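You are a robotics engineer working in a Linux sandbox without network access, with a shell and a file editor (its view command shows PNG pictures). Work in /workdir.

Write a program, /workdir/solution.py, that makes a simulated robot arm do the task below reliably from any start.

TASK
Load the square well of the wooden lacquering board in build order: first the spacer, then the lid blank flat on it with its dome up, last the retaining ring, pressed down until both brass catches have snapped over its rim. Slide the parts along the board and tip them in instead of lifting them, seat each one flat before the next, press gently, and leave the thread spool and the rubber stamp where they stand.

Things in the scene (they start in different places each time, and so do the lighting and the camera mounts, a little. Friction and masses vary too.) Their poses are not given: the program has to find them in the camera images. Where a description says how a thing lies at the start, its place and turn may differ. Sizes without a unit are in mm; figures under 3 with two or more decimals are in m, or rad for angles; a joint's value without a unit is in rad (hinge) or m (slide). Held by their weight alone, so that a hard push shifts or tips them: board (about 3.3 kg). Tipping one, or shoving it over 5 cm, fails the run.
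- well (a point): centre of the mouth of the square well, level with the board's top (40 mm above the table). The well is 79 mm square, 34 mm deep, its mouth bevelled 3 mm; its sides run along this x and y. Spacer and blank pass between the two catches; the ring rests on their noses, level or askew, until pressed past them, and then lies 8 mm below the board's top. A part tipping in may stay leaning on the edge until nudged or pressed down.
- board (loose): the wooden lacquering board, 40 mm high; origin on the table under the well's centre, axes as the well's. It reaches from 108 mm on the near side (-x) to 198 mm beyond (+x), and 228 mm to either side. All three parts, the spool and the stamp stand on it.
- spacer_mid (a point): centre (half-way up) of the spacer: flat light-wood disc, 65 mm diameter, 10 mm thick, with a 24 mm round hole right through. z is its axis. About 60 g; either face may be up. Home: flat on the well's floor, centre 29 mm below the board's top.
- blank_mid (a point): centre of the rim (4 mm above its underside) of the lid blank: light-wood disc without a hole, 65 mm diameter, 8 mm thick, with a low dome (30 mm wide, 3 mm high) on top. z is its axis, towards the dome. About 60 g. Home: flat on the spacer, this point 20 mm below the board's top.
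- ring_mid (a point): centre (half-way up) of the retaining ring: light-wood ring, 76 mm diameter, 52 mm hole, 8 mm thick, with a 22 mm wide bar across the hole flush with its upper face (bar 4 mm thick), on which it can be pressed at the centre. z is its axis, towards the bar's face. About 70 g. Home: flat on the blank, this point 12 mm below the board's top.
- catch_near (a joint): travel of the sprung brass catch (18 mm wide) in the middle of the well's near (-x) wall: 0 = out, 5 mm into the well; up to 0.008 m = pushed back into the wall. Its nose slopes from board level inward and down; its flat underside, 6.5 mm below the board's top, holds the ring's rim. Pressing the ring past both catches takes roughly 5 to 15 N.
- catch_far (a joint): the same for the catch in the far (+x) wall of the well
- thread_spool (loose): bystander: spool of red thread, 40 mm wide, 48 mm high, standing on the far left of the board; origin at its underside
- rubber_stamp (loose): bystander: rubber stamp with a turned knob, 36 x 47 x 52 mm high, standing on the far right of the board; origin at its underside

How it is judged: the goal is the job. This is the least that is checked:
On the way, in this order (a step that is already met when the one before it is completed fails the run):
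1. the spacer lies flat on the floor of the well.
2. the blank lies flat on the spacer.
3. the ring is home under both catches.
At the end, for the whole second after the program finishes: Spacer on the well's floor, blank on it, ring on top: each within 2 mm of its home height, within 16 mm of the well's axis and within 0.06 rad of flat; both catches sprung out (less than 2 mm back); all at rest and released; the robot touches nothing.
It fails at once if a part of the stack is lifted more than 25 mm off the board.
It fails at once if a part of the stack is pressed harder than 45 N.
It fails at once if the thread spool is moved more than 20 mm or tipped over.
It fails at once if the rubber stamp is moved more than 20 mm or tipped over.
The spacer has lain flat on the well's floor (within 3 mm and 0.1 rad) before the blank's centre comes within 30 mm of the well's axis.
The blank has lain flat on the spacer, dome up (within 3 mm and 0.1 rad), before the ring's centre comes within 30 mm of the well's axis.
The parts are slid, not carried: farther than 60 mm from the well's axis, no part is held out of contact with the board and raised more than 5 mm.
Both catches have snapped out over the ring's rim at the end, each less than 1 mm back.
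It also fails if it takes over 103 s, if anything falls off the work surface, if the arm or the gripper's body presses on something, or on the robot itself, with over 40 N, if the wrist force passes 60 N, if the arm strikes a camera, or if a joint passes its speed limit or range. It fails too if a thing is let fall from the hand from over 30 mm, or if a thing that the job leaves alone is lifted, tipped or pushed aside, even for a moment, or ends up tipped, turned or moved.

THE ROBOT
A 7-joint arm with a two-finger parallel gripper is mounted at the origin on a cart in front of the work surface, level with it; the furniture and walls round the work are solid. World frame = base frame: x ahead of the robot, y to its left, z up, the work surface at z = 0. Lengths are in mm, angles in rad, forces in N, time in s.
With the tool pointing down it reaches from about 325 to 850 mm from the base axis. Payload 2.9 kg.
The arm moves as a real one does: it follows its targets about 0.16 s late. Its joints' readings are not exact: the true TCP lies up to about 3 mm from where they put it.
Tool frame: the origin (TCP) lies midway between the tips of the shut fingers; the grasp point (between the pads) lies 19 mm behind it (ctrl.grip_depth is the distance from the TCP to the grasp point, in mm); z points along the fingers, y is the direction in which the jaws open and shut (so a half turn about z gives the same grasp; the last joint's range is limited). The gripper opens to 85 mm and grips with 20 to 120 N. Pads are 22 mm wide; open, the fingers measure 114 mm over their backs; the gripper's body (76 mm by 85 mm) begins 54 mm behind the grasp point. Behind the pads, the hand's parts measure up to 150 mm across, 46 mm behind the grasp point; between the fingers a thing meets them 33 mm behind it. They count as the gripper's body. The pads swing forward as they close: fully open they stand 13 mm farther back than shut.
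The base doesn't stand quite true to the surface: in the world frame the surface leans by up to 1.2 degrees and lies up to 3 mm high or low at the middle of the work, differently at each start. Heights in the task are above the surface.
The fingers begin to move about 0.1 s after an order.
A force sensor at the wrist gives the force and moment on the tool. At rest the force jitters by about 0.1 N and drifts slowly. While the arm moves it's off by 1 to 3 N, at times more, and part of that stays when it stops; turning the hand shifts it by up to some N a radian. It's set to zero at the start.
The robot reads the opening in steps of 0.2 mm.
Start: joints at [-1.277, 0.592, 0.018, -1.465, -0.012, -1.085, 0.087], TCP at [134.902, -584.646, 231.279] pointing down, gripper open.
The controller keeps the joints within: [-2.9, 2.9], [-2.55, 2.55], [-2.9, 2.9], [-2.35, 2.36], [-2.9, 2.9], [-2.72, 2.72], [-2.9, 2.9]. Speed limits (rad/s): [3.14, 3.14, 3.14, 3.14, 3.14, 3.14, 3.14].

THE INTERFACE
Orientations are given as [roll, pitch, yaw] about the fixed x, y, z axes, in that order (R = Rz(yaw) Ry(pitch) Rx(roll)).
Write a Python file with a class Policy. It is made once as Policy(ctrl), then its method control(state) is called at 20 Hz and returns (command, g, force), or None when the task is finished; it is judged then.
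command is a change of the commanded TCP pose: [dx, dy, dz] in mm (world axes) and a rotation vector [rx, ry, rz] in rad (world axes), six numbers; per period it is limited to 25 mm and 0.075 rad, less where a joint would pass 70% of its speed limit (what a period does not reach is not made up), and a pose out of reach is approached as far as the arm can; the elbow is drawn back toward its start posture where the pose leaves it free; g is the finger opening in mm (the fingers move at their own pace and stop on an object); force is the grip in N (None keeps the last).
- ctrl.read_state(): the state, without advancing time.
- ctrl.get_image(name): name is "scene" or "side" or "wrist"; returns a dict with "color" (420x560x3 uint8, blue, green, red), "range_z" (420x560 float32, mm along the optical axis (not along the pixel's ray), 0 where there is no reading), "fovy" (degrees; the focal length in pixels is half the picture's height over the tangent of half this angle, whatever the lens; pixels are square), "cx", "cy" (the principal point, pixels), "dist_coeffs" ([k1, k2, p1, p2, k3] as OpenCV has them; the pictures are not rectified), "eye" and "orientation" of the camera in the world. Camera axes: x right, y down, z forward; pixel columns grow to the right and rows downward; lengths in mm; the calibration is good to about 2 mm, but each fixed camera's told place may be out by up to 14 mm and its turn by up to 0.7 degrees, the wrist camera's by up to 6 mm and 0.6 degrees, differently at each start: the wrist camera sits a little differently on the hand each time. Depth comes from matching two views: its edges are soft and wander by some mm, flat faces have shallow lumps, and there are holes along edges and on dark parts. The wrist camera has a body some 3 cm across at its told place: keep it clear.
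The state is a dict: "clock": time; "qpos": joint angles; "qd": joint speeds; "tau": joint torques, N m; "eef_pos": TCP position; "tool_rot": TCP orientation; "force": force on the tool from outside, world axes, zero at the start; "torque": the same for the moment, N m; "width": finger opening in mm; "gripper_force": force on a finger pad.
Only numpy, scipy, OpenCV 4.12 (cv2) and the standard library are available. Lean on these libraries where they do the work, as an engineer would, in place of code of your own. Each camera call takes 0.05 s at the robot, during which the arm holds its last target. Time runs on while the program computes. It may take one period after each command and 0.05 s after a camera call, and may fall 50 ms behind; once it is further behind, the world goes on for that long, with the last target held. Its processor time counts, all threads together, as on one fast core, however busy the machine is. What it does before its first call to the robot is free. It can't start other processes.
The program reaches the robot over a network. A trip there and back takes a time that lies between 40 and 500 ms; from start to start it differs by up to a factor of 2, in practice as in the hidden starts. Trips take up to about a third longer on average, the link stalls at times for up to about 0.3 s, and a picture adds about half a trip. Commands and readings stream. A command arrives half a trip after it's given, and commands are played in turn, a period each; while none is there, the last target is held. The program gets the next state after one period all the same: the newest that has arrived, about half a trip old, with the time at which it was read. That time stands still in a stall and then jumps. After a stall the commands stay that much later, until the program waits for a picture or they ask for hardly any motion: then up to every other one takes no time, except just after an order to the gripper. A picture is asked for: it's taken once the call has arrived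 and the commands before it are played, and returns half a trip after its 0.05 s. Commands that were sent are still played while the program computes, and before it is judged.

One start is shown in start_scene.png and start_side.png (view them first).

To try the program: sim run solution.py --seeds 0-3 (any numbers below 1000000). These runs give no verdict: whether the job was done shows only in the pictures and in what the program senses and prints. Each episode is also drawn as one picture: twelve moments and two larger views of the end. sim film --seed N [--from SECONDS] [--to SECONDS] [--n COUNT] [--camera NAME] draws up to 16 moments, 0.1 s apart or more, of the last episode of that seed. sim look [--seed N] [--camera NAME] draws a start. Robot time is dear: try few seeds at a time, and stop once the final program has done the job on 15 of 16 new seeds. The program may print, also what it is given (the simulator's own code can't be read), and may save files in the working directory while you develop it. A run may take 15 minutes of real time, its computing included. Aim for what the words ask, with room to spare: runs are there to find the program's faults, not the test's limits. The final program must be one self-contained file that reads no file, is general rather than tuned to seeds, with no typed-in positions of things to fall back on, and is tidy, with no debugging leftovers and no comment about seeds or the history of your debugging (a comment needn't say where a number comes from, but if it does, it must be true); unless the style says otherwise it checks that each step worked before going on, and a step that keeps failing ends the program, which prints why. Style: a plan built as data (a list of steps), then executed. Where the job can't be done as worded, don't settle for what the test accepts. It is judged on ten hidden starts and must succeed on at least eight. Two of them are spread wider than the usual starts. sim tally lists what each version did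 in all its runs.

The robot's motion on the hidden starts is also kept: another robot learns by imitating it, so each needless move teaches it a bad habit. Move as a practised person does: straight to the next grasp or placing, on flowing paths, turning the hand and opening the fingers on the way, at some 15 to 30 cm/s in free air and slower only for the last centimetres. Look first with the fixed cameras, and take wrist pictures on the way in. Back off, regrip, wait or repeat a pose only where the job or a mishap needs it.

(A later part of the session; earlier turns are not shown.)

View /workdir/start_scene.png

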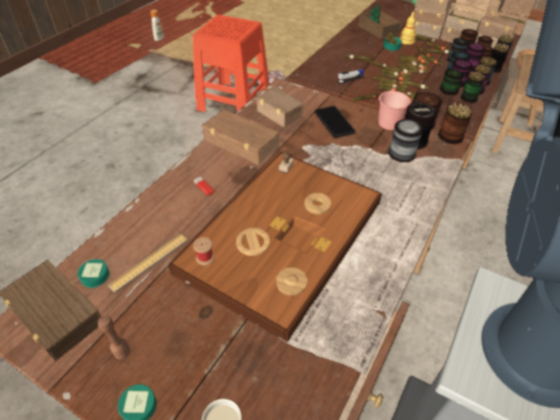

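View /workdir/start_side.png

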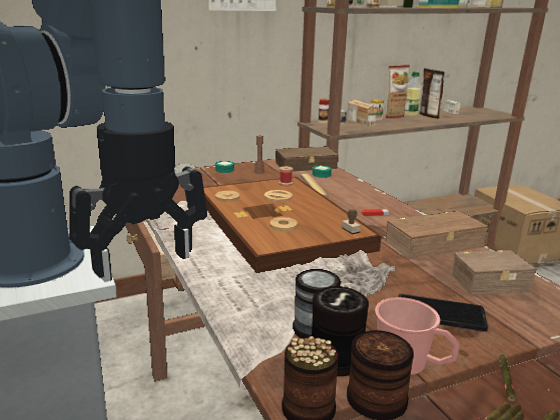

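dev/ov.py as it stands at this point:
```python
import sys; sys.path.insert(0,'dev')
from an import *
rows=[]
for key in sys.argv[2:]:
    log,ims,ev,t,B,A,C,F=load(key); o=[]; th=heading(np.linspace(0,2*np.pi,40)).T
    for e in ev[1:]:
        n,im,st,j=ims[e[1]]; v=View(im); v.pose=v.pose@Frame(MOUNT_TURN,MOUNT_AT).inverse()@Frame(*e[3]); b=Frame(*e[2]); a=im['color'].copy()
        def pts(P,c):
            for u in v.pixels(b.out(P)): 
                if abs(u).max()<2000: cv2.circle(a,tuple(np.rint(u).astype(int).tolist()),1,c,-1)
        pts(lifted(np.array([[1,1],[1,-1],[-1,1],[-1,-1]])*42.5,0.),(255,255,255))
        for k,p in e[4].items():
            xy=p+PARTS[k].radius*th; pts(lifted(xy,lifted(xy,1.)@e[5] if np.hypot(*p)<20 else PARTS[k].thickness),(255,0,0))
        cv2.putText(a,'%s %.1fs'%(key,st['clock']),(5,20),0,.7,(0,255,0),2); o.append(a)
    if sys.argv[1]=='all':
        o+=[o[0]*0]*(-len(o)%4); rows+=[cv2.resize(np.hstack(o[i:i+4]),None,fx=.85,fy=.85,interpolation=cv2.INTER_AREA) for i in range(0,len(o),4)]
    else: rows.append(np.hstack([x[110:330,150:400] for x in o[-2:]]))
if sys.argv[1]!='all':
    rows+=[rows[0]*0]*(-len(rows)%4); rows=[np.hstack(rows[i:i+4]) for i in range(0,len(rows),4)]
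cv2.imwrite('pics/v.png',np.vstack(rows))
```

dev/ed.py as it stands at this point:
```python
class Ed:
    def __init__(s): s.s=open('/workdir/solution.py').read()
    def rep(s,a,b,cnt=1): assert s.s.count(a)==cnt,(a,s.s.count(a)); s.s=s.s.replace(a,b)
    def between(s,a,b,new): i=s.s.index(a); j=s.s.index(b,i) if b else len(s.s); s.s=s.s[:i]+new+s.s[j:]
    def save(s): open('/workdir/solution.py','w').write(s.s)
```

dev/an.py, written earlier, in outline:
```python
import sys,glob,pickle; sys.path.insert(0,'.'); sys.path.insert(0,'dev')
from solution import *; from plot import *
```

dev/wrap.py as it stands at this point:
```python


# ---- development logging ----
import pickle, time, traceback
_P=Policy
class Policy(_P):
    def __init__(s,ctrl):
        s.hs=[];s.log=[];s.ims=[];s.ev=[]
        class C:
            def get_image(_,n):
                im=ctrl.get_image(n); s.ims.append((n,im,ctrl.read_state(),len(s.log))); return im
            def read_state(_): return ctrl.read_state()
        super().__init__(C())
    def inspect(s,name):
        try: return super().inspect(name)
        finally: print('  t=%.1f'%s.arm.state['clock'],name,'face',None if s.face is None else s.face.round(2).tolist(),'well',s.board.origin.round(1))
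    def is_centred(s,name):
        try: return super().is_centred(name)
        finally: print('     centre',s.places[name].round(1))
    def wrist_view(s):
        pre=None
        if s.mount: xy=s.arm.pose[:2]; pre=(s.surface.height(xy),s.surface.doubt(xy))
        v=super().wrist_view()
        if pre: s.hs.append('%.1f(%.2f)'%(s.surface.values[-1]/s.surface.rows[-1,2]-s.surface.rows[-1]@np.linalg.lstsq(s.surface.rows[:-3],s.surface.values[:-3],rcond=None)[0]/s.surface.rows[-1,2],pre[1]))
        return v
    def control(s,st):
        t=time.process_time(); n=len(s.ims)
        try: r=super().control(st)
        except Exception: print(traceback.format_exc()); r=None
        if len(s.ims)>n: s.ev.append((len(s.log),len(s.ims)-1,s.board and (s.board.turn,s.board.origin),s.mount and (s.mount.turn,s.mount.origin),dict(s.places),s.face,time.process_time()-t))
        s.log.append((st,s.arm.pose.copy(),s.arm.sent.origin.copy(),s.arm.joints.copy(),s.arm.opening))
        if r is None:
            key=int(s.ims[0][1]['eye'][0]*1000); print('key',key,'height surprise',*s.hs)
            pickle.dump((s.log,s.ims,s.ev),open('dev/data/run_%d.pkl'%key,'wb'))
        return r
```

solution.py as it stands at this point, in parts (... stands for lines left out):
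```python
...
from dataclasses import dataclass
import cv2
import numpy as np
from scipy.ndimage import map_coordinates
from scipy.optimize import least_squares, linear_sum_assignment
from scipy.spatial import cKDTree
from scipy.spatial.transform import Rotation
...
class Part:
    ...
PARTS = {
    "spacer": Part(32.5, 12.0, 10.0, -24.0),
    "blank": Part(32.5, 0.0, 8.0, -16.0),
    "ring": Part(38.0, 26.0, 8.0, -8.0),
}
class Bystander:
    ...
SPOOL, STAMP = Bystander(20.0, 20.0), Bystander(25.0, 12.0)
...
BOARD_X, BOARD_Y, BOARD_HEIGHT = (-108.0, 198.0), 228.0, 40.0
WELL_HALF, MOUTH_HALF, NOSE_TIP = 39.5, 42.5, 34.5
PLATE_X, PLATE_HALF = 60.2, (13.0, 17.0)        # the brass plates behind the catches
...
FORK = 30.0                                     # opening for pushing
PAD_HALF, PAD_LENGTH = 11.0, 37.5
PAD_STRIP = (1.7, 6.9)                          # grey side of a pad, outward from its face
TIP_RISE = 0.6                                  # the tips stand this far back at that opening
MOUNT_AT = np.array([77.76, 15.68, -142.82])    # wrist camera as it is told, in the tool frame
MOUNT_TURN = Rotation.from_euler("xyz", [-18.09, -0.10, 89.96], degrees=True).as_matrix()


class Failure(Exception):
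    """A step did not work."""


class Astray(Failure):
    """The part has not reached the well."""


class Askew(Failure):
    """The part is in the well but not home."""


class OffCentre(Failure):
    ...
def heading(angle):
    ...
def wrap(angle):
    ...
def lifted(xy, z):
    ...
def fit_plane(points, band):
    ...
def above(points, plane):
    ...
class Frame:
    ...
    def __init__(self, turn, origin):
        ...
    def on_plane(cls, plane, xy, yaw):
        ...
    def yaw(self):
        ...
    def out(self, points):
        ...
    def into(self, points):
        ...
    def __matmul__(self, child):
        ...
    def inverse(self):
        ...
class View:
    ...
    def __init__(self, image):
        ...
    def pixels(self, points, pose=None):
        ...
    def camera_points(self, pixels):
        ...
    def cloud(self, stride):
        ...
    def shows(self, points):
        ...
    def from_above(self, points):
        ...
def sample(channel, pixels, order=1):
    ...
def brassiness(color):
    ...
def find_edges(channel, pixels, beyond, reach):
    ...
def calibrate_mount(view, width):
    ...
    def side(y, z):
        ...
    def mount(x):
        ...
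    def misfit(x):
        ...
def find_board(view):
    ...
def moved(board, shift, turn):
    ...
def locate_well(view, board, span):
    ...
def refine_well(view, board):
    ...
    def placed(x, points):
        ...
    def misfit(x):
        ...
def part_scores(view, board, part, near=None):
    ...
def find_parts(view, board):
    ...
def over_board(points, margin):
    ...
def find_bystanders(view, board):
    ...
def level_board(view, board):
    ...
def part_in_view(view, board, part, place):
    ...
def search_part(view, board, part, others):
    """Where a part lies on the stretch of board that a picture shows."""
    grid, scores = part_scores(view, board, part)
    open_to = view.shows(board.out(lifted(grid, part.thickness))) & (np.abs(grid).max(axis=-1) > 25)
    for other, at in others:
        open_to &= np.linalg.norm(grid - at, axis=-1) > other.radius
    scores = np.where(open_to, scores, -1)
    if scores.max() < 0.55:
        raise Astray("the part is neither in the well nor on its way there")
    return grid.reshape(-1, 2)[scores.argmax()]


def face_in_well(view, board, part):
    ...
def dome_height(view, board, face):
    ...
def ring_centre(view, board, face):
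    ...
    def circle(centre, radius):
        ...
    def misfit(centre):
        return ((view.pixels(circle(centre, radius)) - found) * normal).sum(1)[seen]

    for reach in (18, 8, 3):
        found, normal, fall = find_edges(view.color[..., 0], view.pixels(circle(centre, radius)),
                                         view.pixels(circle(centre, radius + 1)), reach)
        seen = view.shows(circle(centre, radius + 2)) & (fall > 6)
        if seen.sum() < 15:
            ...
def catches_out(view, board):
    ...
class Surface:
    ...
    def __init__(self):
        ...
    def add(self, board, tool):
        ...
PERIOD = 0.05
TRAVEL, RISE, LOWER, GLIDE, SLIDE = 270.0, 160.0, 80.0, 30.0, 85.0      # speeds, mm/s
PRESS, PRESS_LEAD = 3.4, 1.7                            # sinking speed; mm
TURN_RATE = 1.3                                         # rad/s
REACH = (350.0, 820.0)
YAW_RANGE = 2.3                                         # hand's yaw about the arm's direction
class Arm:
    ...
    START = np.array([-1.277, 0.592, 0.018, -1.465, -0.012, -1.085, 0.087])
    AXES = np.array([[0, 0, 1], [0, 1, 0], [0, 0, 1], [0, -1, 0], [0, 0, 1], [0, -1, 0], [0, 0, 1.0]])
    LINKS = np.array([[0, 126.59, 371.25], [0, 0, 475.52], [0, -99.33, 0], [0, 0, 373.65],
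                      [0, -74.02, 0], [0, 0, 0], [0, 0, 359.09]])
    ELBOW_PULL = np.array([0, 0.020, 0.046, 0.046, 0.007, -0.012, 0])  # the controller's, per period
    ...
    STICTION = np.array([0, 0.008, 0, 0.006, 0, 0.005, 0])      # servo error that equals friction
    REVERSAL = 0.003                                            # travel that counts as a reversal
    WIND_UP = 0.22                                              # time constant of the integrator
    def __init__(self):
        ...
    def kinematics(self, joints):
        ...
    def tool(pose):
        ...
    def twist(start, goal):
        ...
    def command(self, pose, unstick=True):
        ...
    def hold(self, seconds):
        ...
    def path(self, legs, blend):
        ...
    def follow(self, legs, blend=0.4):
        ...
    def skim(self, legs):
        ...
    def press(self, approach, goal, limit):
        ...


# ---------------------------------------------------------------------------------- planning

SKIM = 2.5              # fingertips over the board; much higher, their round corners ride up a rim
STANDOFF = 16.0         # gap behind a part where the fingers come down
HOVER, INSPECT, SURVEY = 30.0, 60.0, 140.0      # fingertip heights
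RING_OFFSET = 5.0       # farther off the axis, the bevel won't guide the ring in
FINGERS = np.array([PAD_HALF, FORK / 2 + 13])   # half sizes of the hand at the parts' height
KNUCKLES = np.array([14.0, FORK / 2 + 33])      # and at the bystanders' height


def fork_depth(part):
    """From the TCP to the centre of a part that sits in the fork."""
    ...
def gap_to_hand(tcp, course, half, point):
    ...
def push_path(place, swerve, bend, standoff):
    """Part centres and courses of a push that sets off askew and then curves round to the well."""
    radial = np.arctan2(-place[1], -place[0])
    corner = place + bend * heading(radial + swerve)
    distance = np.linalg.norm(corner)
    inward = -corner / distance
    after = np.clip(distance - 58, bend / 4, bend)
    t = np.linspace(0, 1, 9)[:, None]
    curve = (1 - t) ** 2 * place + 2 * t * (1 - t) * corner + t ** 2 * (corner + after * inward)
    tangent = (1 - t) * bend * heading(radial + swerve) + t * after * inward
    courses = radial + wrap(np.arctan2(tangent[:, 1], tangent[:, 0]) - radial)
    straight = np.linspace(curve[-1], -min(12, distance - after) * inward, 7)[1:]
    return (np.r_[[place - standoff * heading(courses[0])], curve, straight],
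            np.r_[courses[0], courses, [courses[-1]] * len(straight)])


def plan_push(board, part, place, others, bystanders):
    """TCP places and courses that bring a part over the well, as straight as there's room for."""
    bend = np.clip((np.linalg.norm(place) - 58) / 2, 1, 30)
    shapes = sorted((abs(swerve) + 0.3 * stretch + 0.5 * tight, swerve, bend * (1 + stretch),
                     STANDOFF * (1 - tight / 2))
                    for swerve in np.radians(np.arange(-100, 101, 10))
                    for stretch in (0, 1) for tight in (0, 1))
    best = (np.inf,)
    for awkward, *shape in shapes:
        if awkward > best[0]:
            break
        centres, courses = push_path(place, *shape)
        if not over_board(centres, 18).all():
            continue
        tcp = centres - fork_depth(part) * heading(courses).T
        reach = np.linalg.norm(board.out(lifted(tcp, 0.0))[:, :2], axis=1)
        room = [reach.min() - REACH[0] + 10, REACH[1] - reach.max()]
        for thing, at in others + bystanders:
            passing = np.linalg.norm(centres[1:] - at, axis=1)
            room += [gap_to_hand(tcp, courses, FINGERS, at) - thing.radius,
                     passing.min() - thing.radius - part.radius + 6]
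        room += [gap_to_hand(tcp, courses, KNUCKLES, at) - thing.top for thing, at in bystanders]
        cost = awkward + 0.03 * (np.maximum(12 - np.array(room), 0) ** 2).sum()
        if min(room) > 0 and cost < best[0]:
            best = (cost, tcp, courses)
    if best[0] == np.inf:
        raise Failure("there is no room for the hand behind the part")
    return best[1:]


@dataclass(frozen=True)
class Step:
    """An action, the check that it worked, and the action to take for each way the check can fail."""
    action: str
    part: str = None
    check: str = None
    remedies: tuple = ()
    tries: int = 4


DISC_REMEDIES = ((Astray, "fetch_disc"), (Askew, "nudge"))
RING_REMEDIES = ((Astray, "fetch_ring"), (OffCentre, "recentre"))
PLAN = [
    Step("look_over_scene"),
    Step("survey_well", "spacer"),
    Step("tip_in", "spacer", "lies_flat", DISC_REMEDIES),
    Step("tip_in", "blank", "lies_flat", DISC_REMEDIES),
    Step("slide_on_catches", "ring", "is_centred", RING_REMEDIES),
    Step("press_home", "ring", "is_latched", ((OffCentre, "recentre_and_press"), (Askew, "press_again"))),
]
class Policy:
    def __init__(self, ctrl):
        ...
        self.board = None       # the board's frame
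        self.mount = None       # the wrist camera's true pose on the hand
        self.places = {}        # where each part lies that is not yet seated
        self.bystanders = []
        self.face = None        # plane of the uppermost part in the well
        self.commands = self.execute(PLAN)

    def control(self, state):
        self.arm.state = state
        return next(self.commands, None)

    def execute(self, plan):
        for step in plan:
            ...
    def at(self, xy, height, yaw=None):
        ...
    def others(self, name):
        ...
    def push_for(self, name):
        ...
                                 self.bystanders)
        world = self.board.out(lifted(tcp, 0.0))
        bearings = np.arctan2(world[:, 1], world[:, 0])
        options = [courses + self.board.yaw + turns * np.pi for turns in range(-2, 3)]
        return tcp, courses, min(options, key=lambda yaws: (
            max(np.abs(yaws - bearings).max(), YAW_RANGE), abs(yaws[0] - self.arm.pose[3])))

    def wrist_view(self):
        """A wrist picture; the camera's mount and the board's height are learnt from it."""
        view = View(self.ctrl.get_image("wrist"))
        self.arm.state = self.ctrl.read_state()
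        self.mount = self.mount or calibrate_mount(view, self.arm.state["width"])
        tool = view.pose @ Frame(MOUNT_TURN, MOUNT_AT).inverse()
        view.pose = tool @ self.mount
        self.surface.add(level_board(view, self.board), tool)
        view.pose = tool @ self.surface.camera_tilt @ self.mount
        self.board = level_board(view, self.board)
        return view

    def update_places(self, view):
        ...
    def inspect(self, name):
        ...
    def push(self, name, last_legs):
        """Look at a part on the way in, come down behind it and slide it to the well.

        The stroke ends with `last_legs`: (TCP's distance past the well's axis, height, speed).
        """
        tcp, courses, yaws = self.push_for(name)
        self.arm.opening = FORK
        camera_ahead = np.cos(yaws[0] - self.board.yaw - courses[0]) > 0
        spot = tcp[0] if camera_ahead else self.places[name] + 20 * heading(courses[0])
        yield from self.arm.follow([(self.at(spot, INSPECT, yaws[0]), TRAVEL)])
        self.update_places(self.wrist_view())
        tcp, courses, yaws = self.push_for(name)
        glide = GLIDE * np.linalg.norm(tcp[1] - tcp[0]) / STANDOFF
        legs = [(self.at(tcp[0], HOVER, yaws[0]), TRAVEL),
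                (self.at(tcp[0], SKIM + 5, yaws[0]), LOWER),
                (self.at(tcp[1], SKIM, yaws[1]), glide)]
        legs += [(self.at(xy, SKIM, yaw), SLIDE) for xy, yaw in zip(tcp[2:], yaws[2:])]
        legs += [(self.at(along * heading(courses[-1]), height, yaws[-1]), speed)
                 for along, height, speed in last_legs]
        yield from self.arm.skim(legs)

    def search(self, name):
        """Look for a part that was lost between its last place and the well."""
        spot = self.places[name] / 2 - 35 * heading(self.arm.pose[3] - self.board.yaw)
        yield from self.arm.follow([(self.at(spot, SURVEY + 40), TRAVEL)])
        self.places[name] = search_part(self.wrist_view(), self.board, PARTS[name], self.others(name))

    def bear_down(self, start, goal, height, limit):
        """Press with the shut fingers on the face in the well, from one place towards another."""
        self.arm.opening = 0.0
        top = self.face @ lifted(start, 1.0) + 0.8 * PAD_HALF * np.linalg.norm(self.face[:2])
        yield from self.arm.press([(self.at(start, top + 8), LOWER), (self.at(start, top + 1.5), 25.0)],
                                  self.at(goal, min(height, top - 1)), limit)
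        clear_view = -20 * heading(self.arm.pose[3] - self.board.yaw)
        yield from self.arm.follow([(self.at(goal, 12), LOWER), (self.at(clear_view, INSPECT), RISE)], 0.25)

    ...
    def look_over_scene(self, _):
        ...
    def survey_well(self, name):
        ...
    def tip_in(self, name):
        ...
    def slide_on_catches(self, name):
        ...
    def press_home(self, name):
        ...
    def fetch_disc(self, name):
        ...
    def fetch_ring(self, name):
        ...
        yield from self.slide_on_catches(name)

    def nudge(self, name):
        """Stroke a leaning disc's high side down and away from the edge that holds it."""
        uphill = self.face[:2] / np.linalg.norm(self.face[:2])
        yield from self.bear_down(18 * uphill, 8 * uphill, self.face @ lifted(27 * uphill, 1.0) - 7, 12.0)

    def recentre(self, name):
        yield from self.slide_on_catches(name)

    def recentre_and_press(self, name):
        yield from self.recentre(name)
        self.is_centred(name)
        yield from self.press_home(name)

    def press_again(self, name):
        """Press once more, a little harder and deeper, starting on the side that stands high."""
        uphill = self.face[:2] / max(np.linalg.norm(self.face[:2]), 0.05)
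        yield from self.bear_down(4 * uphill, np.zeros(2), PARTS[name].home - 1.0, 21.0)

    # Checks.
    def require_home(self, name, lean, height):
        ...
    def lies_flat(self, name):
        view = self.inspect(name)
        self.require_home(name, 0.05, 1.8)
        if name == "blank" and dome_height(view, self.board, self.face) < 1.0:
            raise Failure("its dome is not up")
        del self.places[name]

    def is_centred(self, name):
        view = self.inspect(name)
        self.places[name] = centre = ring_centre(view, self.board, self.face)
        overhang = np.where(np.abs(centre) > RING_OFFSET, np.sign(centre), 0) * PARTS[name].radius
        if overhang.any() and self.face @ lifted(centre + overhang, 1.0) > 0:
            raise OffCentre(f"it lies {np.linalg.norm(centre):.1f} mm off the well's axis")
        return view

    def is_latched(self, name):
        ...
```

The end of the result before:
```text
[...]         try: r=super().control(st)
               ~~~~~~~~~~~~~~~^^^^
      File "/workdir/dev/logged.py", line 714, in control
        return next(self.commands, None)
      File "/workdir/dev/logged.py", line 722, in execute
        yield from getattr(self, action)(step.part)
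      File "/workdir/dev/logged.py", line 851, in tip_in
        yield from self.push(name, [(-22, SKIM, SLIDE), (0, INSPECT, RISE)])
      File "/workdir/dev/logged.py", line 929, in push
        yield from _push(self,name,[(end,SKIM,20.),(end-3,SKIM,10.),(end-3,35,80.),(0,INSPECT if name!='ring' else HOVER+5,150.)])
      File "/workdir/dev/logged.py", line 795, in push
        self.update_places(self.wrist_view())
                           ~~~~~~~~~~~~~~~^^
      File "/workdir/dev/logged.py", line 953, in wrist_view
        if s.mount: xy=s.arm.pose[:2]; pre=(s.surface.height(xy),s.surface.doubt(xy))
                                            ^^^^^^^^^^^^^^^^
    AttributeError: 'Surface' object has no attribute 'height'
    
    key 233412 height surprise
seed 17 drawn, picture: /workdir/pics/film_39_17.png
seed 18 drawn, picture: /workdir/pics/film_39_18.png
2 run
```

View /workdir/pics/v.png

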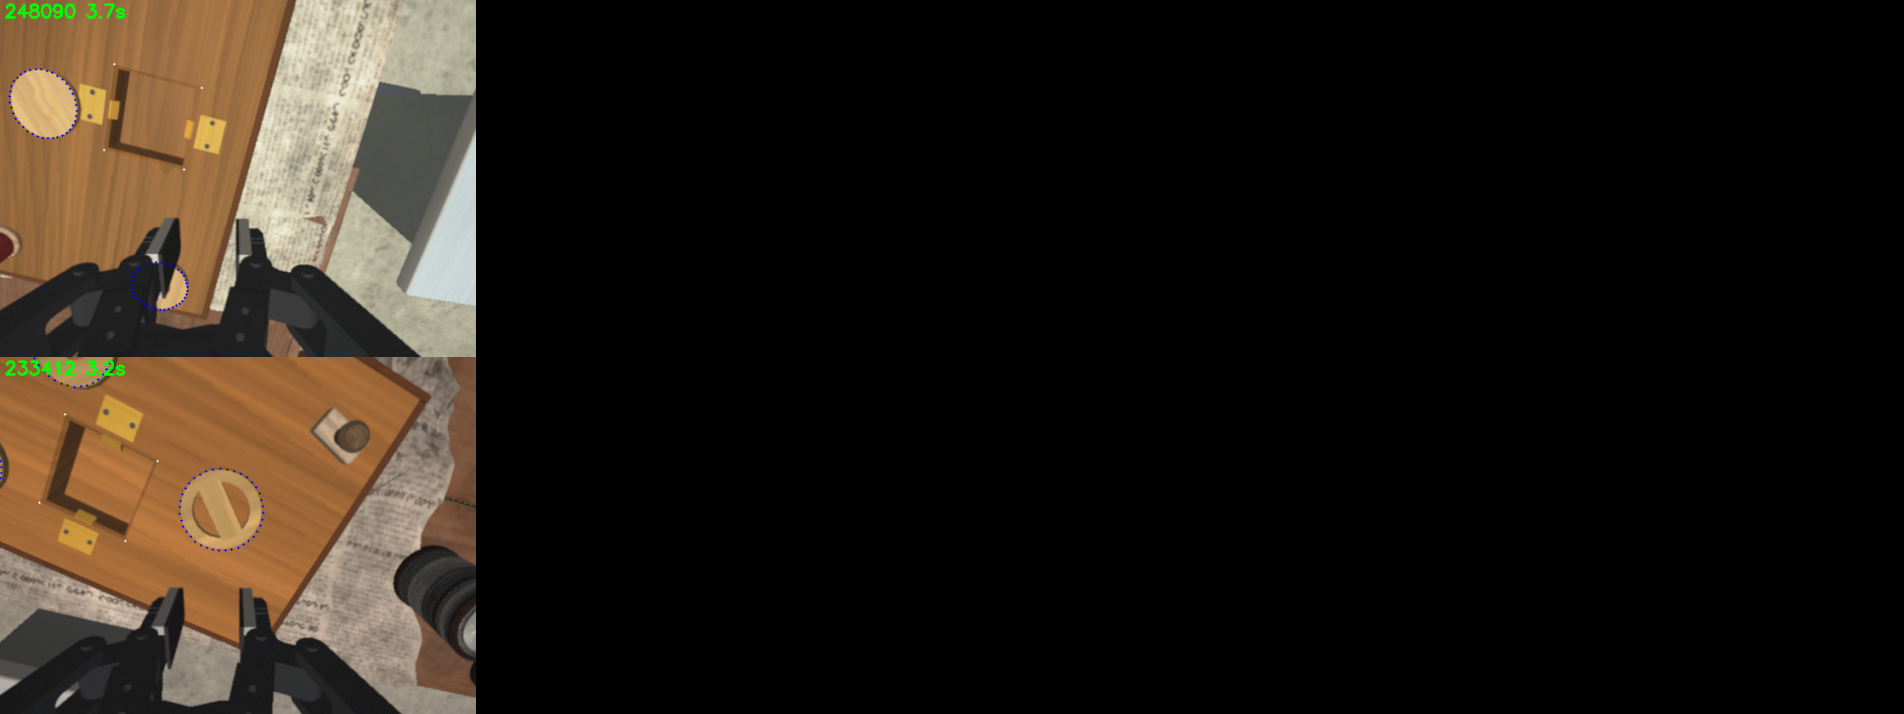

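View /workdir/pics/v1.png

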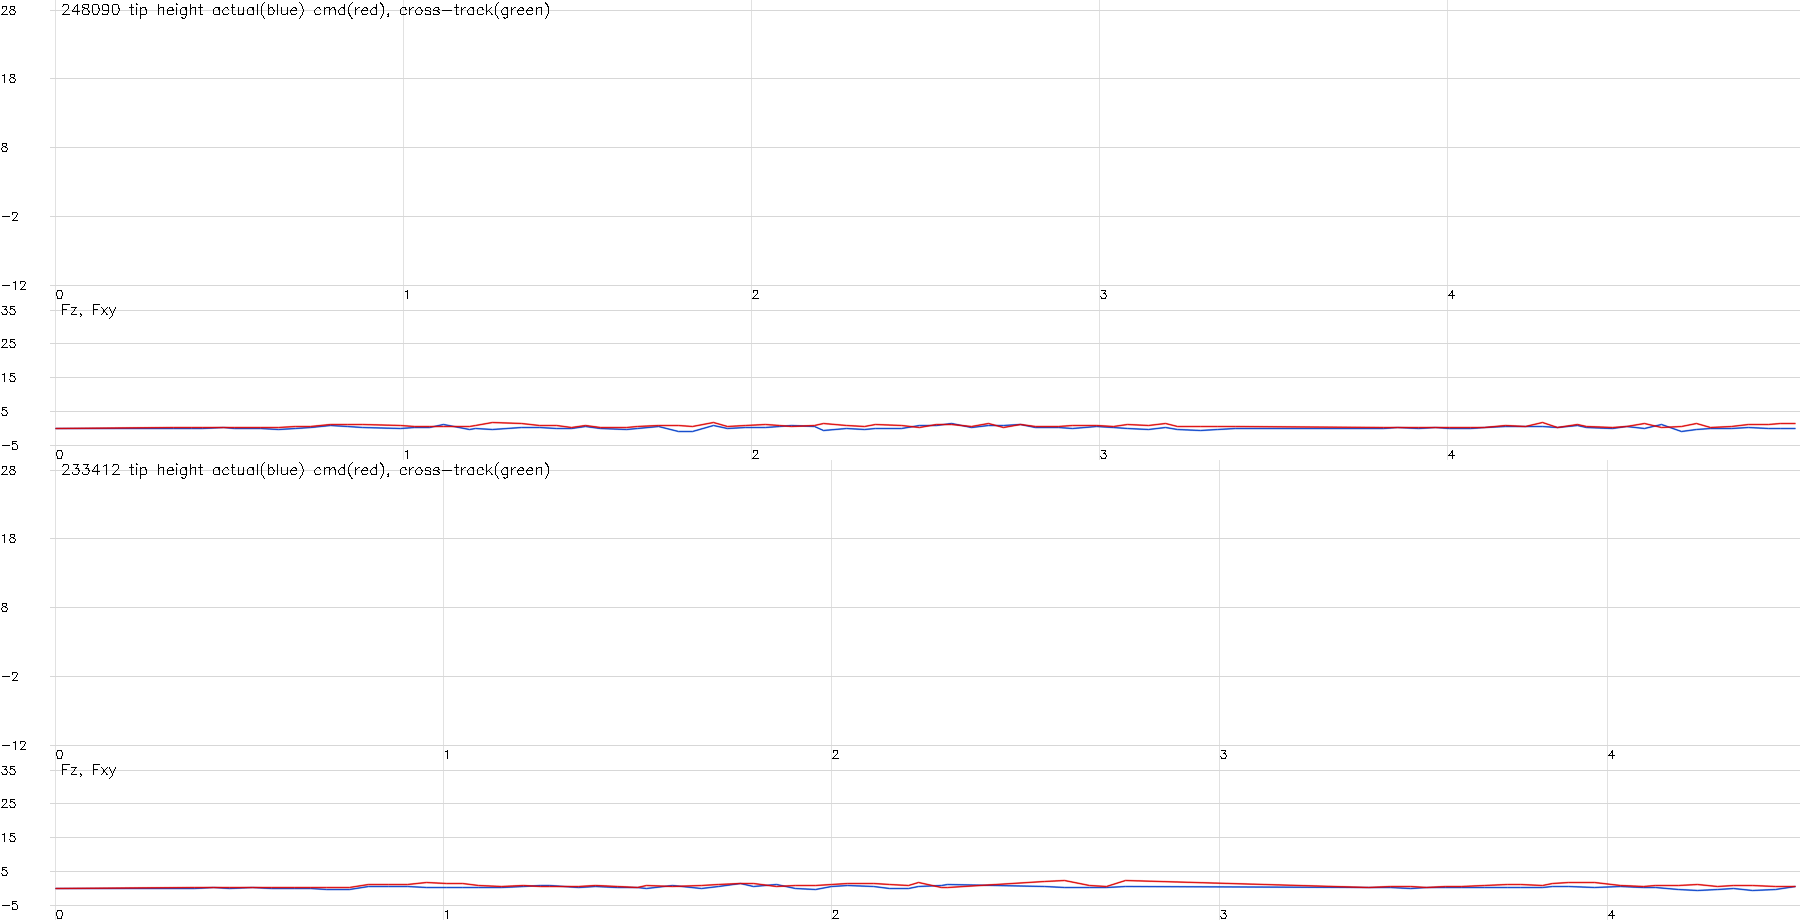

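```bash
cd /workdir; wc -l solution.py; grep -n "^def \|^class " solution.py | tr '\n' ' '; python3 - <<'E'
s=open('/workdir/dev/wrap.py').read()
i=s.index("    def wrist_view"); j=s.index("    def control")
s=s[:i]+s[j:]; s=s.replace(",'height surprise',*s.hs","")
open('/workdir/dev/wrap.py','w').write(s)
E
cat solution.py dev/fault.py dev/wrap.py > dev/logged.py; sim run dev/logged.py --seeds 17-18; python3 dev/an.py 248090 233412 >/dev/null; cp pics/v.png pics/v1.png; python3 dev/ov.py all 248090 233412
```

View /workdir/pics/v.png

View /workdir/pics/v1.png

```text
915 solution.py
19:class Part: 34:class Bystander: 55:class Failure(Exception): 59:class Astray(Failure): 63:class Askew(Failure): 67:class OffCentre(Failure): 71:def heading(angle): 75:def wrap(angle): 79:def lifted(xy, z): 85:def fit_plane(points, band): 100:def above(points, plane): 104:class Frame: 136:class View: 182:def sample(channel, pixels, order=1): 186:def brassiness(color): 191:def find_edges(channel, pixels, beyond, reach): 207:def calibrate_mount(view, width): 256:def find_board(view): 279:def moved(board, shift, turn): 284:def locate_well(view, board, span): 302:def refine_well(view, board): 330:def part_scores(view, board, part, near=None): 350:def find_parts(view, board): 368:def over_board(points, margin): 373:def find_bystanders(view, board): 387:def level_board(view, board): 395:def part_in_view(view, board, part, place): 404:def search_part(view, board, part, others): 416:def face_in_well(view, board, part): 427:def dome_height(view, board, face): 436:def ring_centre(view, board, face): 458:def catches_out(view, board): 471:class Surface: 505:class Arm: 622:def fork_depth(part): 627:def gap_to_hand(tcp, course, half, point): 634:def push_path(place, swerve, bend, standoff): 650:def plan_push(board, part, place, others, bystanders): 681:class Step: 702:class Policy: seed 17: ran (39.26 s, 0.23 s of it while the program computed)
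  peaks (forces smoothed over 0.04 s; joint_speed as a share of its limit): {'wrist_N': 6.89, 'joint_speed': 0.44}
  printed:
      t=10.6 spacer face None well [505.4 -21.1  39.5]
    tip_in spacer: the part is not in the well
      t=16.4 spacer face [-0.01, -0.0, -24.21] well [505.4 -21.1  39.5]
      t=22.5 blank face [0.49, -0.01, -9.03] well [505.3 -20.9  39.4]
    tip_in blank: it lies 7.0 mm high and leans by 0.46 rad
      t=28.0 blank face [-0.0, -0.0, -16.14] well [505.5 -21.2  39.5]
      t=35.0 ring face None well [505.4 -21.1  39.6]
         centre [   7.5 -147. ]
    slide_on_catches ring: the part is not in the well
    slide_on_catches ring: the part is neither in the well nor on its way there
    slide_on_catches ring: the part is neither in the well nor on its way there
    slide_on_catches ring: the part is neither in the well nor on its way there
    Stopping: slide_on_catches ring failed 4 times.
    key 248090
seed 18: ran (32.99 s, 0.2 s of it while the program computed)
  peaks (forces smoothed over 0.04 s; joint_speed as a share of its limit): {'wrist_N': 23.2, 'joint_speed': 0.28}
  printed:
      t=9.4 spacer face [0.05, -0.01, 9.56] well [460.6 -78.   39.5]
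    tip_in spacer: it lies 33.6 mm high and leans by 0.05 rad
      t=14.4 spacer face [0.0, -0.0, -23.9] well [460.5 -78.3  39.6]
      t=20.7 blank face [-0.0, 0.63, -15.35] well [460.3 -78.1  39.5]
    tip_in blank: it lies 0.7 mm high and leans by 0.56 rad
      t=24.0 blank face [0.0, 0.52, -11.67] well [460.8 -78.3  39.5]
    tip_in blank: it lies 4.3 mm high and leans by 0.48 rad
      t=27.5 blank face [0.01, 0.52, -11.55] well [460.8 -78.2  39.6]
    tip_in blank: it lies 4.5 mm high and leans by 0.48 rad
      t=31.5 blank face [0.07, 0.44, -8.04] well [460.8 -78.3  39.6]
    tip_in blank: it lies 8.0 mm high and leans by 0.42 rad
    Stopping: tip_in blank failed 4 times.
    key 233412
seed 17 drawn, picture: /workdir/pics/film_41_17.png
seed 18 drawn, picture: /workdir/pics/film_41_18.png
2 run
```

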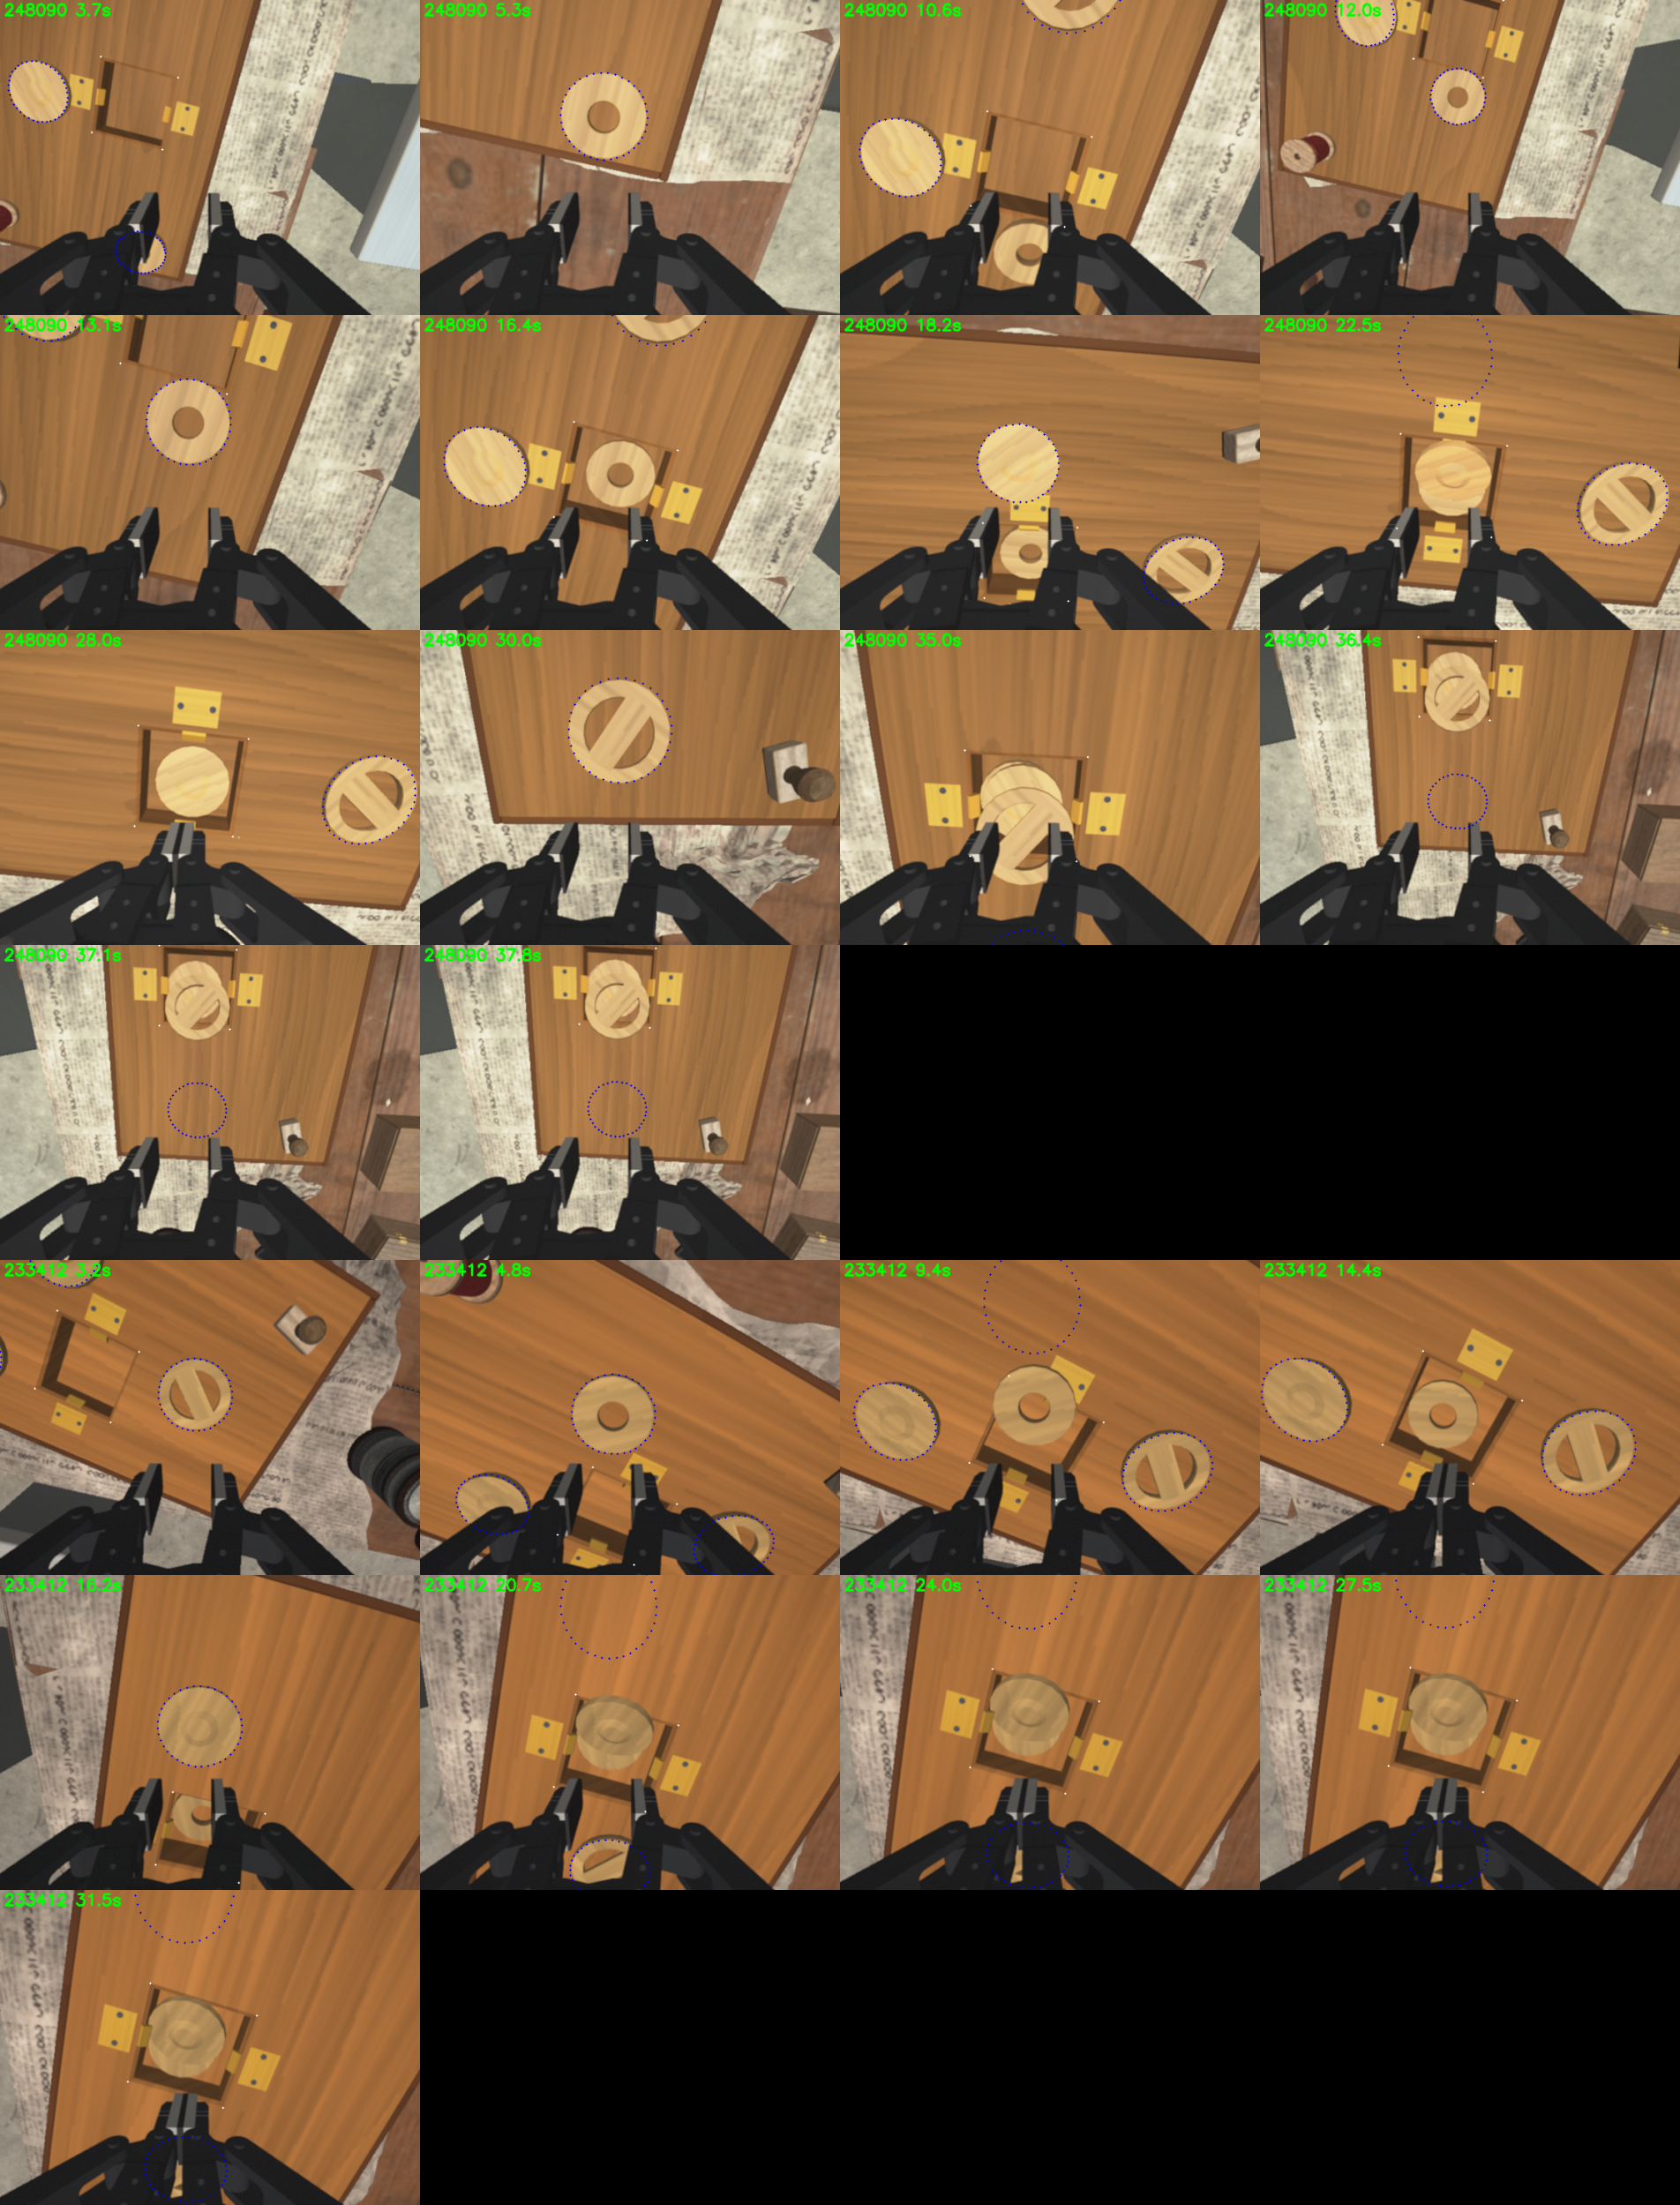

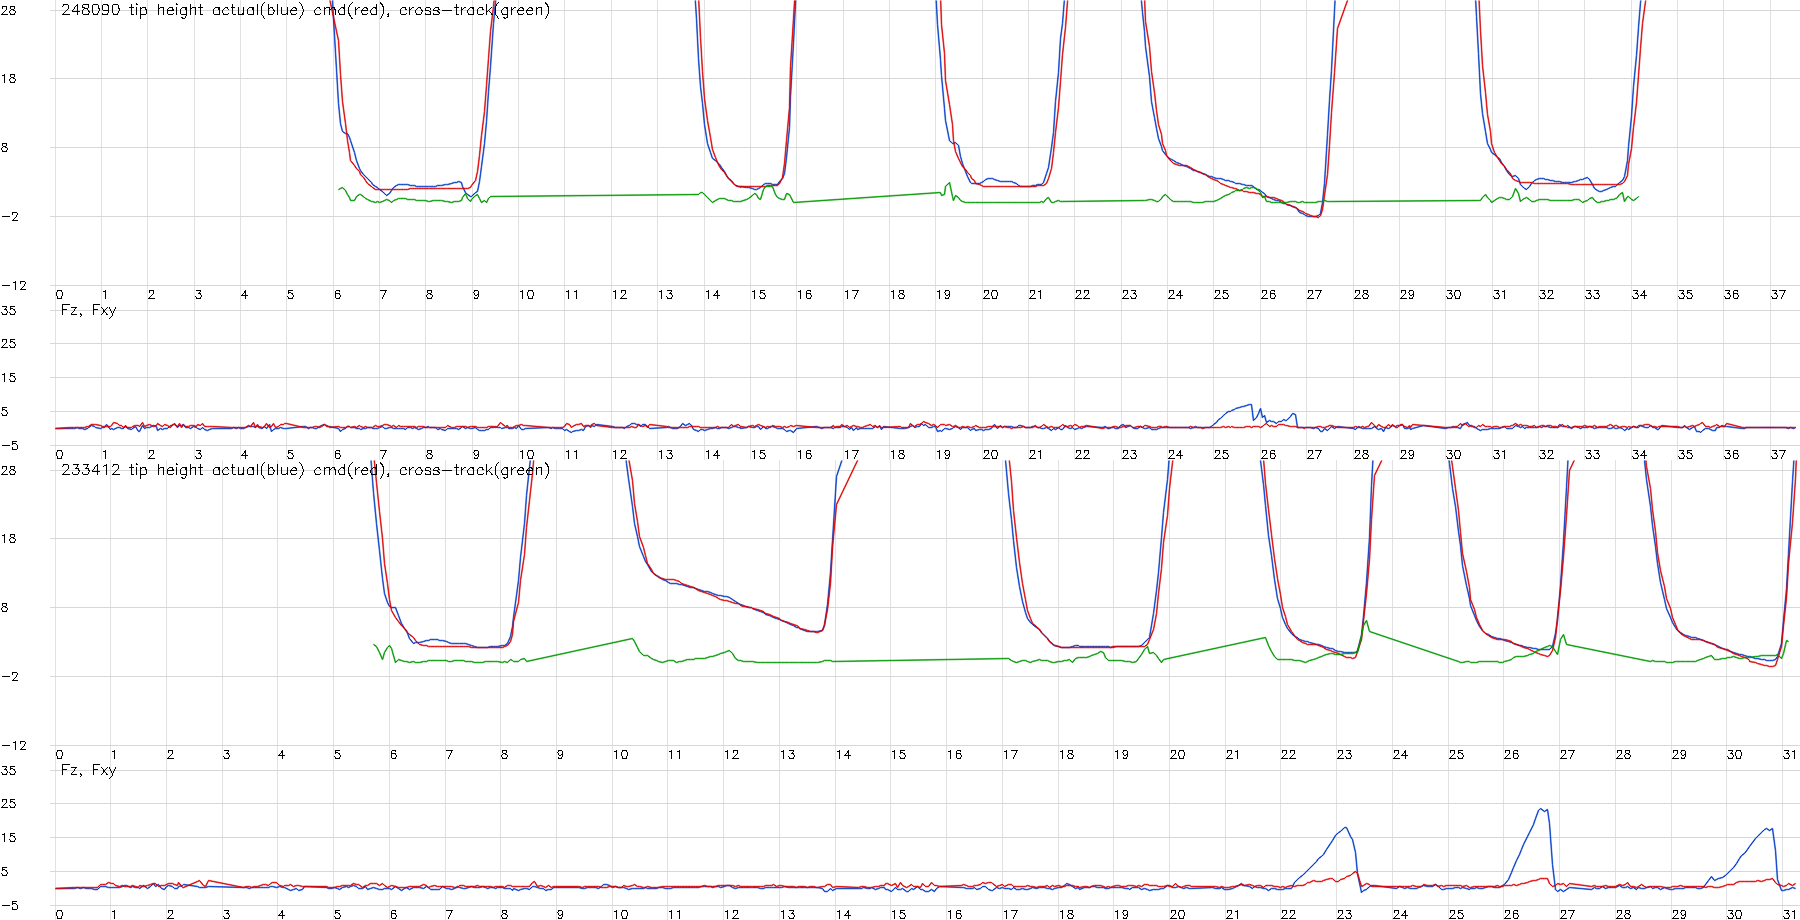

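```bash
cd /workdir; python3 - <<'E'
import sys; sys.path.insert(0,'dev')
from ed import Ed
e=Ed()
e.between("class OffCentre","def heading","")
e.rep('"""The part has not reached the well."""','"""The part has not got all the way to the well."""')
e.between("def search_part(","def face_in_well",'''def search_part(view, board, part, others):
    """Where a part lies, on the board or half in the well: the largest raised patch not accounted for."""
    cloud = board.into(view.cloud(2))
    in_mouth = np.abs(cloud[:, :2]).max(axis=1) < NOSE_TIP - 2
    raised = over_board(cloud, 0) & (cloud[:, 2] < 30)
    raised &= cloud[:, 2] > np.where(in_mouth, part.home - part.thickness, 0) + 4.5
    for other, at in others:
        raised &= np.linalg.norm(cloud[:, :2] - at, axis=1) > other.radius + 8
    points = cloud[raised, :2]
    if len(points) < 150:
        raise Astray("the part is neither in the well nor on its way there")
    tree, seeds = cKDTree(points), points[::8]
    centre = seeds[tree.query_ball_point(seeds, part.radius, return_length=True).argmax()]
    for _ in range(3):
        patch = points[tree.query_ball_point(centre, part.radius + 12)]
        centre = np.percentile(patch, [1, 99], axis=0).mean(axis=0)
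    return centre


def sticks_out(view, board):
    """Whether something at the well's mouth stands high enough for the fork to push it on."""
    cloud = board.into(view.cloud(3))
    cloud = cloud[view.shows(board.out(cloud)) & (np.abs(cloud[:, :2]).max(axis=1) < MOUTH_HALF)]
    return ((cloud[:, 2] > 7) & (cloud[:, 2] < 25)).mean() > 0.015


''')
e.rep('''    cloud = cloud[view.shows(board.out(cloud)) & (np.abs(cloud[:, :2]).max(axis=1) < MOUTH_HALF)]
''','''    cloud = cloud[np.abs(cloud[:, :2]).max(axis=1) < MOUTH_HALF]
''')
e.between("DISC_REMEDIES =","PLAN = [",'''DISC_REMEDIES = ((Astray, "fetch_disc"), (Askew, "nudge"))
''')
e.rep('"is_centred", RING_REMEDIES)','"is_centred", ((Astray, "fetch_ring"),))')
e.rep('((OffCentre, "recentre_and_press"), (Askew','((Astray, "fetch_and_press"), (Askew')
e.rep("tries: int = 4","tries: int = 5")
e.between("    def recentre(self","    def press_again",'''    def fetch_and_press(self, name):
        yield from self.fetch_ring(name)
        self.is_centred(name)
        yield from self.press_home(name)

''')
e.between("        camera_ahead = np.cos","        glide = GLIDE",'''        if np.linalg.norm(self.places[name]) > NEAR_WELL:
            camera_ahead = np.cos(yaws[0] - self.board.yaw - courses[0]) > 0
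            spot = tcp[0] if camera_ahead else self.places[name] + 20 * heading(courses[0])
            yield from self.arm.follow([(self.at(spot, INSPECT, yaws[0]), TRAVEL)])
            self.update_places(self.wrist_view())
            tcp, courses, yaws = self.push_for(name)
''')
e.rep("RING_OFFSET =","NEAR_WELL = 60.0        # a part nearer than this to the well's axis is about to tip in\nRING_OFFSET =")
e.rep("distance - 58,","distance - NEAR_WELL,"); e.rep("np.linalg.norm(place) - 58)","np.linalg.norm(place) - NEAR_WELL)")
e.between("        spot = self.places[name] / 2","    def bear_down",'''        spot = self.places[name] / 4 - 45 * heading(self.arm.pose[3] - self.board.yaw)
        yield from self.arm.follow([(self.at(spot, SURVEY + 60), TRAVEL)])
        self.places[name] = search_part(self.wrist_view(), self.board, PARTS[name],
                                        self.others(name) + self.bystanders)

''')
e.rep('''        view = self.inspect(name)
        self.require_home(name, 0.05, 1.8)
''','''        view = self.inspect(name)
        if self.face[2] + 30 * np.linalg.norm(self.face[:2]) > -8 and sticks_out(view, self.board):
            raise Astray("it still hangs over the well's edge")
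        self.require_home(name, 0.05, 1.8)
''')
e.rep("        self.places[name] = centre = ring_centre","        centre = ring_centre")
e.rep('raise OffCentre(','raise Astray(')
e.save()
E
cat > dev/t6.py <<'E'
import sys; sys.path.insert(0,'dev')
from an import *
for key,items in (('248090',[(4,'spacer'),(12,'ring'),(3,'spacer'),(6,'spacer'),(8,'blank'),(9,'blank')]),('233412',[(3,'spacer'),(4,'spacer'),(6,'blank'),(7,'blank'),(8,'blank'),(9,'blank')])):
    log,ims,ev,*_=load(key); sv=View(ims[0][1]); by=find_bystanders(sv,Frame(*ev[0][2]))
    for k,name in items:
        e=ev[k]; v=View(ims[e[1]][1]); v.pose=v.pose@Frame(MOUNT_TURN,MOUNT_AT).inverse()@Frame(*e[3]); b=Frame(*e[2])
        c=b.into(v.cloud(3)); c=c[np.abs(c[:,:2]).max(1)<42.5]
        try: p=search_part(v,b,PARTS[name],[(PARTS[o],a) for o,a in e[4].items() if o!=name]+by)
        except Failure as x: p=x
        print(key,round(ims[e[1]][2]['clock'],1),name,p,'sticks',((c[:,2]>7)&(c[:,2]<25)).mean().round(3))
E
python3 dev/t6.py
```

```text
248090 12.0 spacer [-18.81  72.7 ] sticks 0.001
248090 36.4 ring [  0.92 -20.1 ] sticks 0.051
248090 10.6 spacer [-5.16 73.2 ] sticks 0.005
248090 16.4 spacer [-2.86 -1.11] sticks 0.002
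248090 22.5 blank [12.7  -1.16] sticks 0.019
248090 28.0 blank [-3.39 -1.69] sticks 0.001
233412 9.4 spacer [30.49 14.66] sticks 0.122
233412 14.4 spacer [-2.7   4.29] sticks 0.002
233412 20.7 blank [-3.81 24.67] sticks 0.025
233412 24.0 blank [-4.51 19.31] sticks 0.02
233412 27.5 blank [-3.93 18.03] sticks 0.019
233412 31.5 blank [-3.93 11.71] sticks 0.011
```

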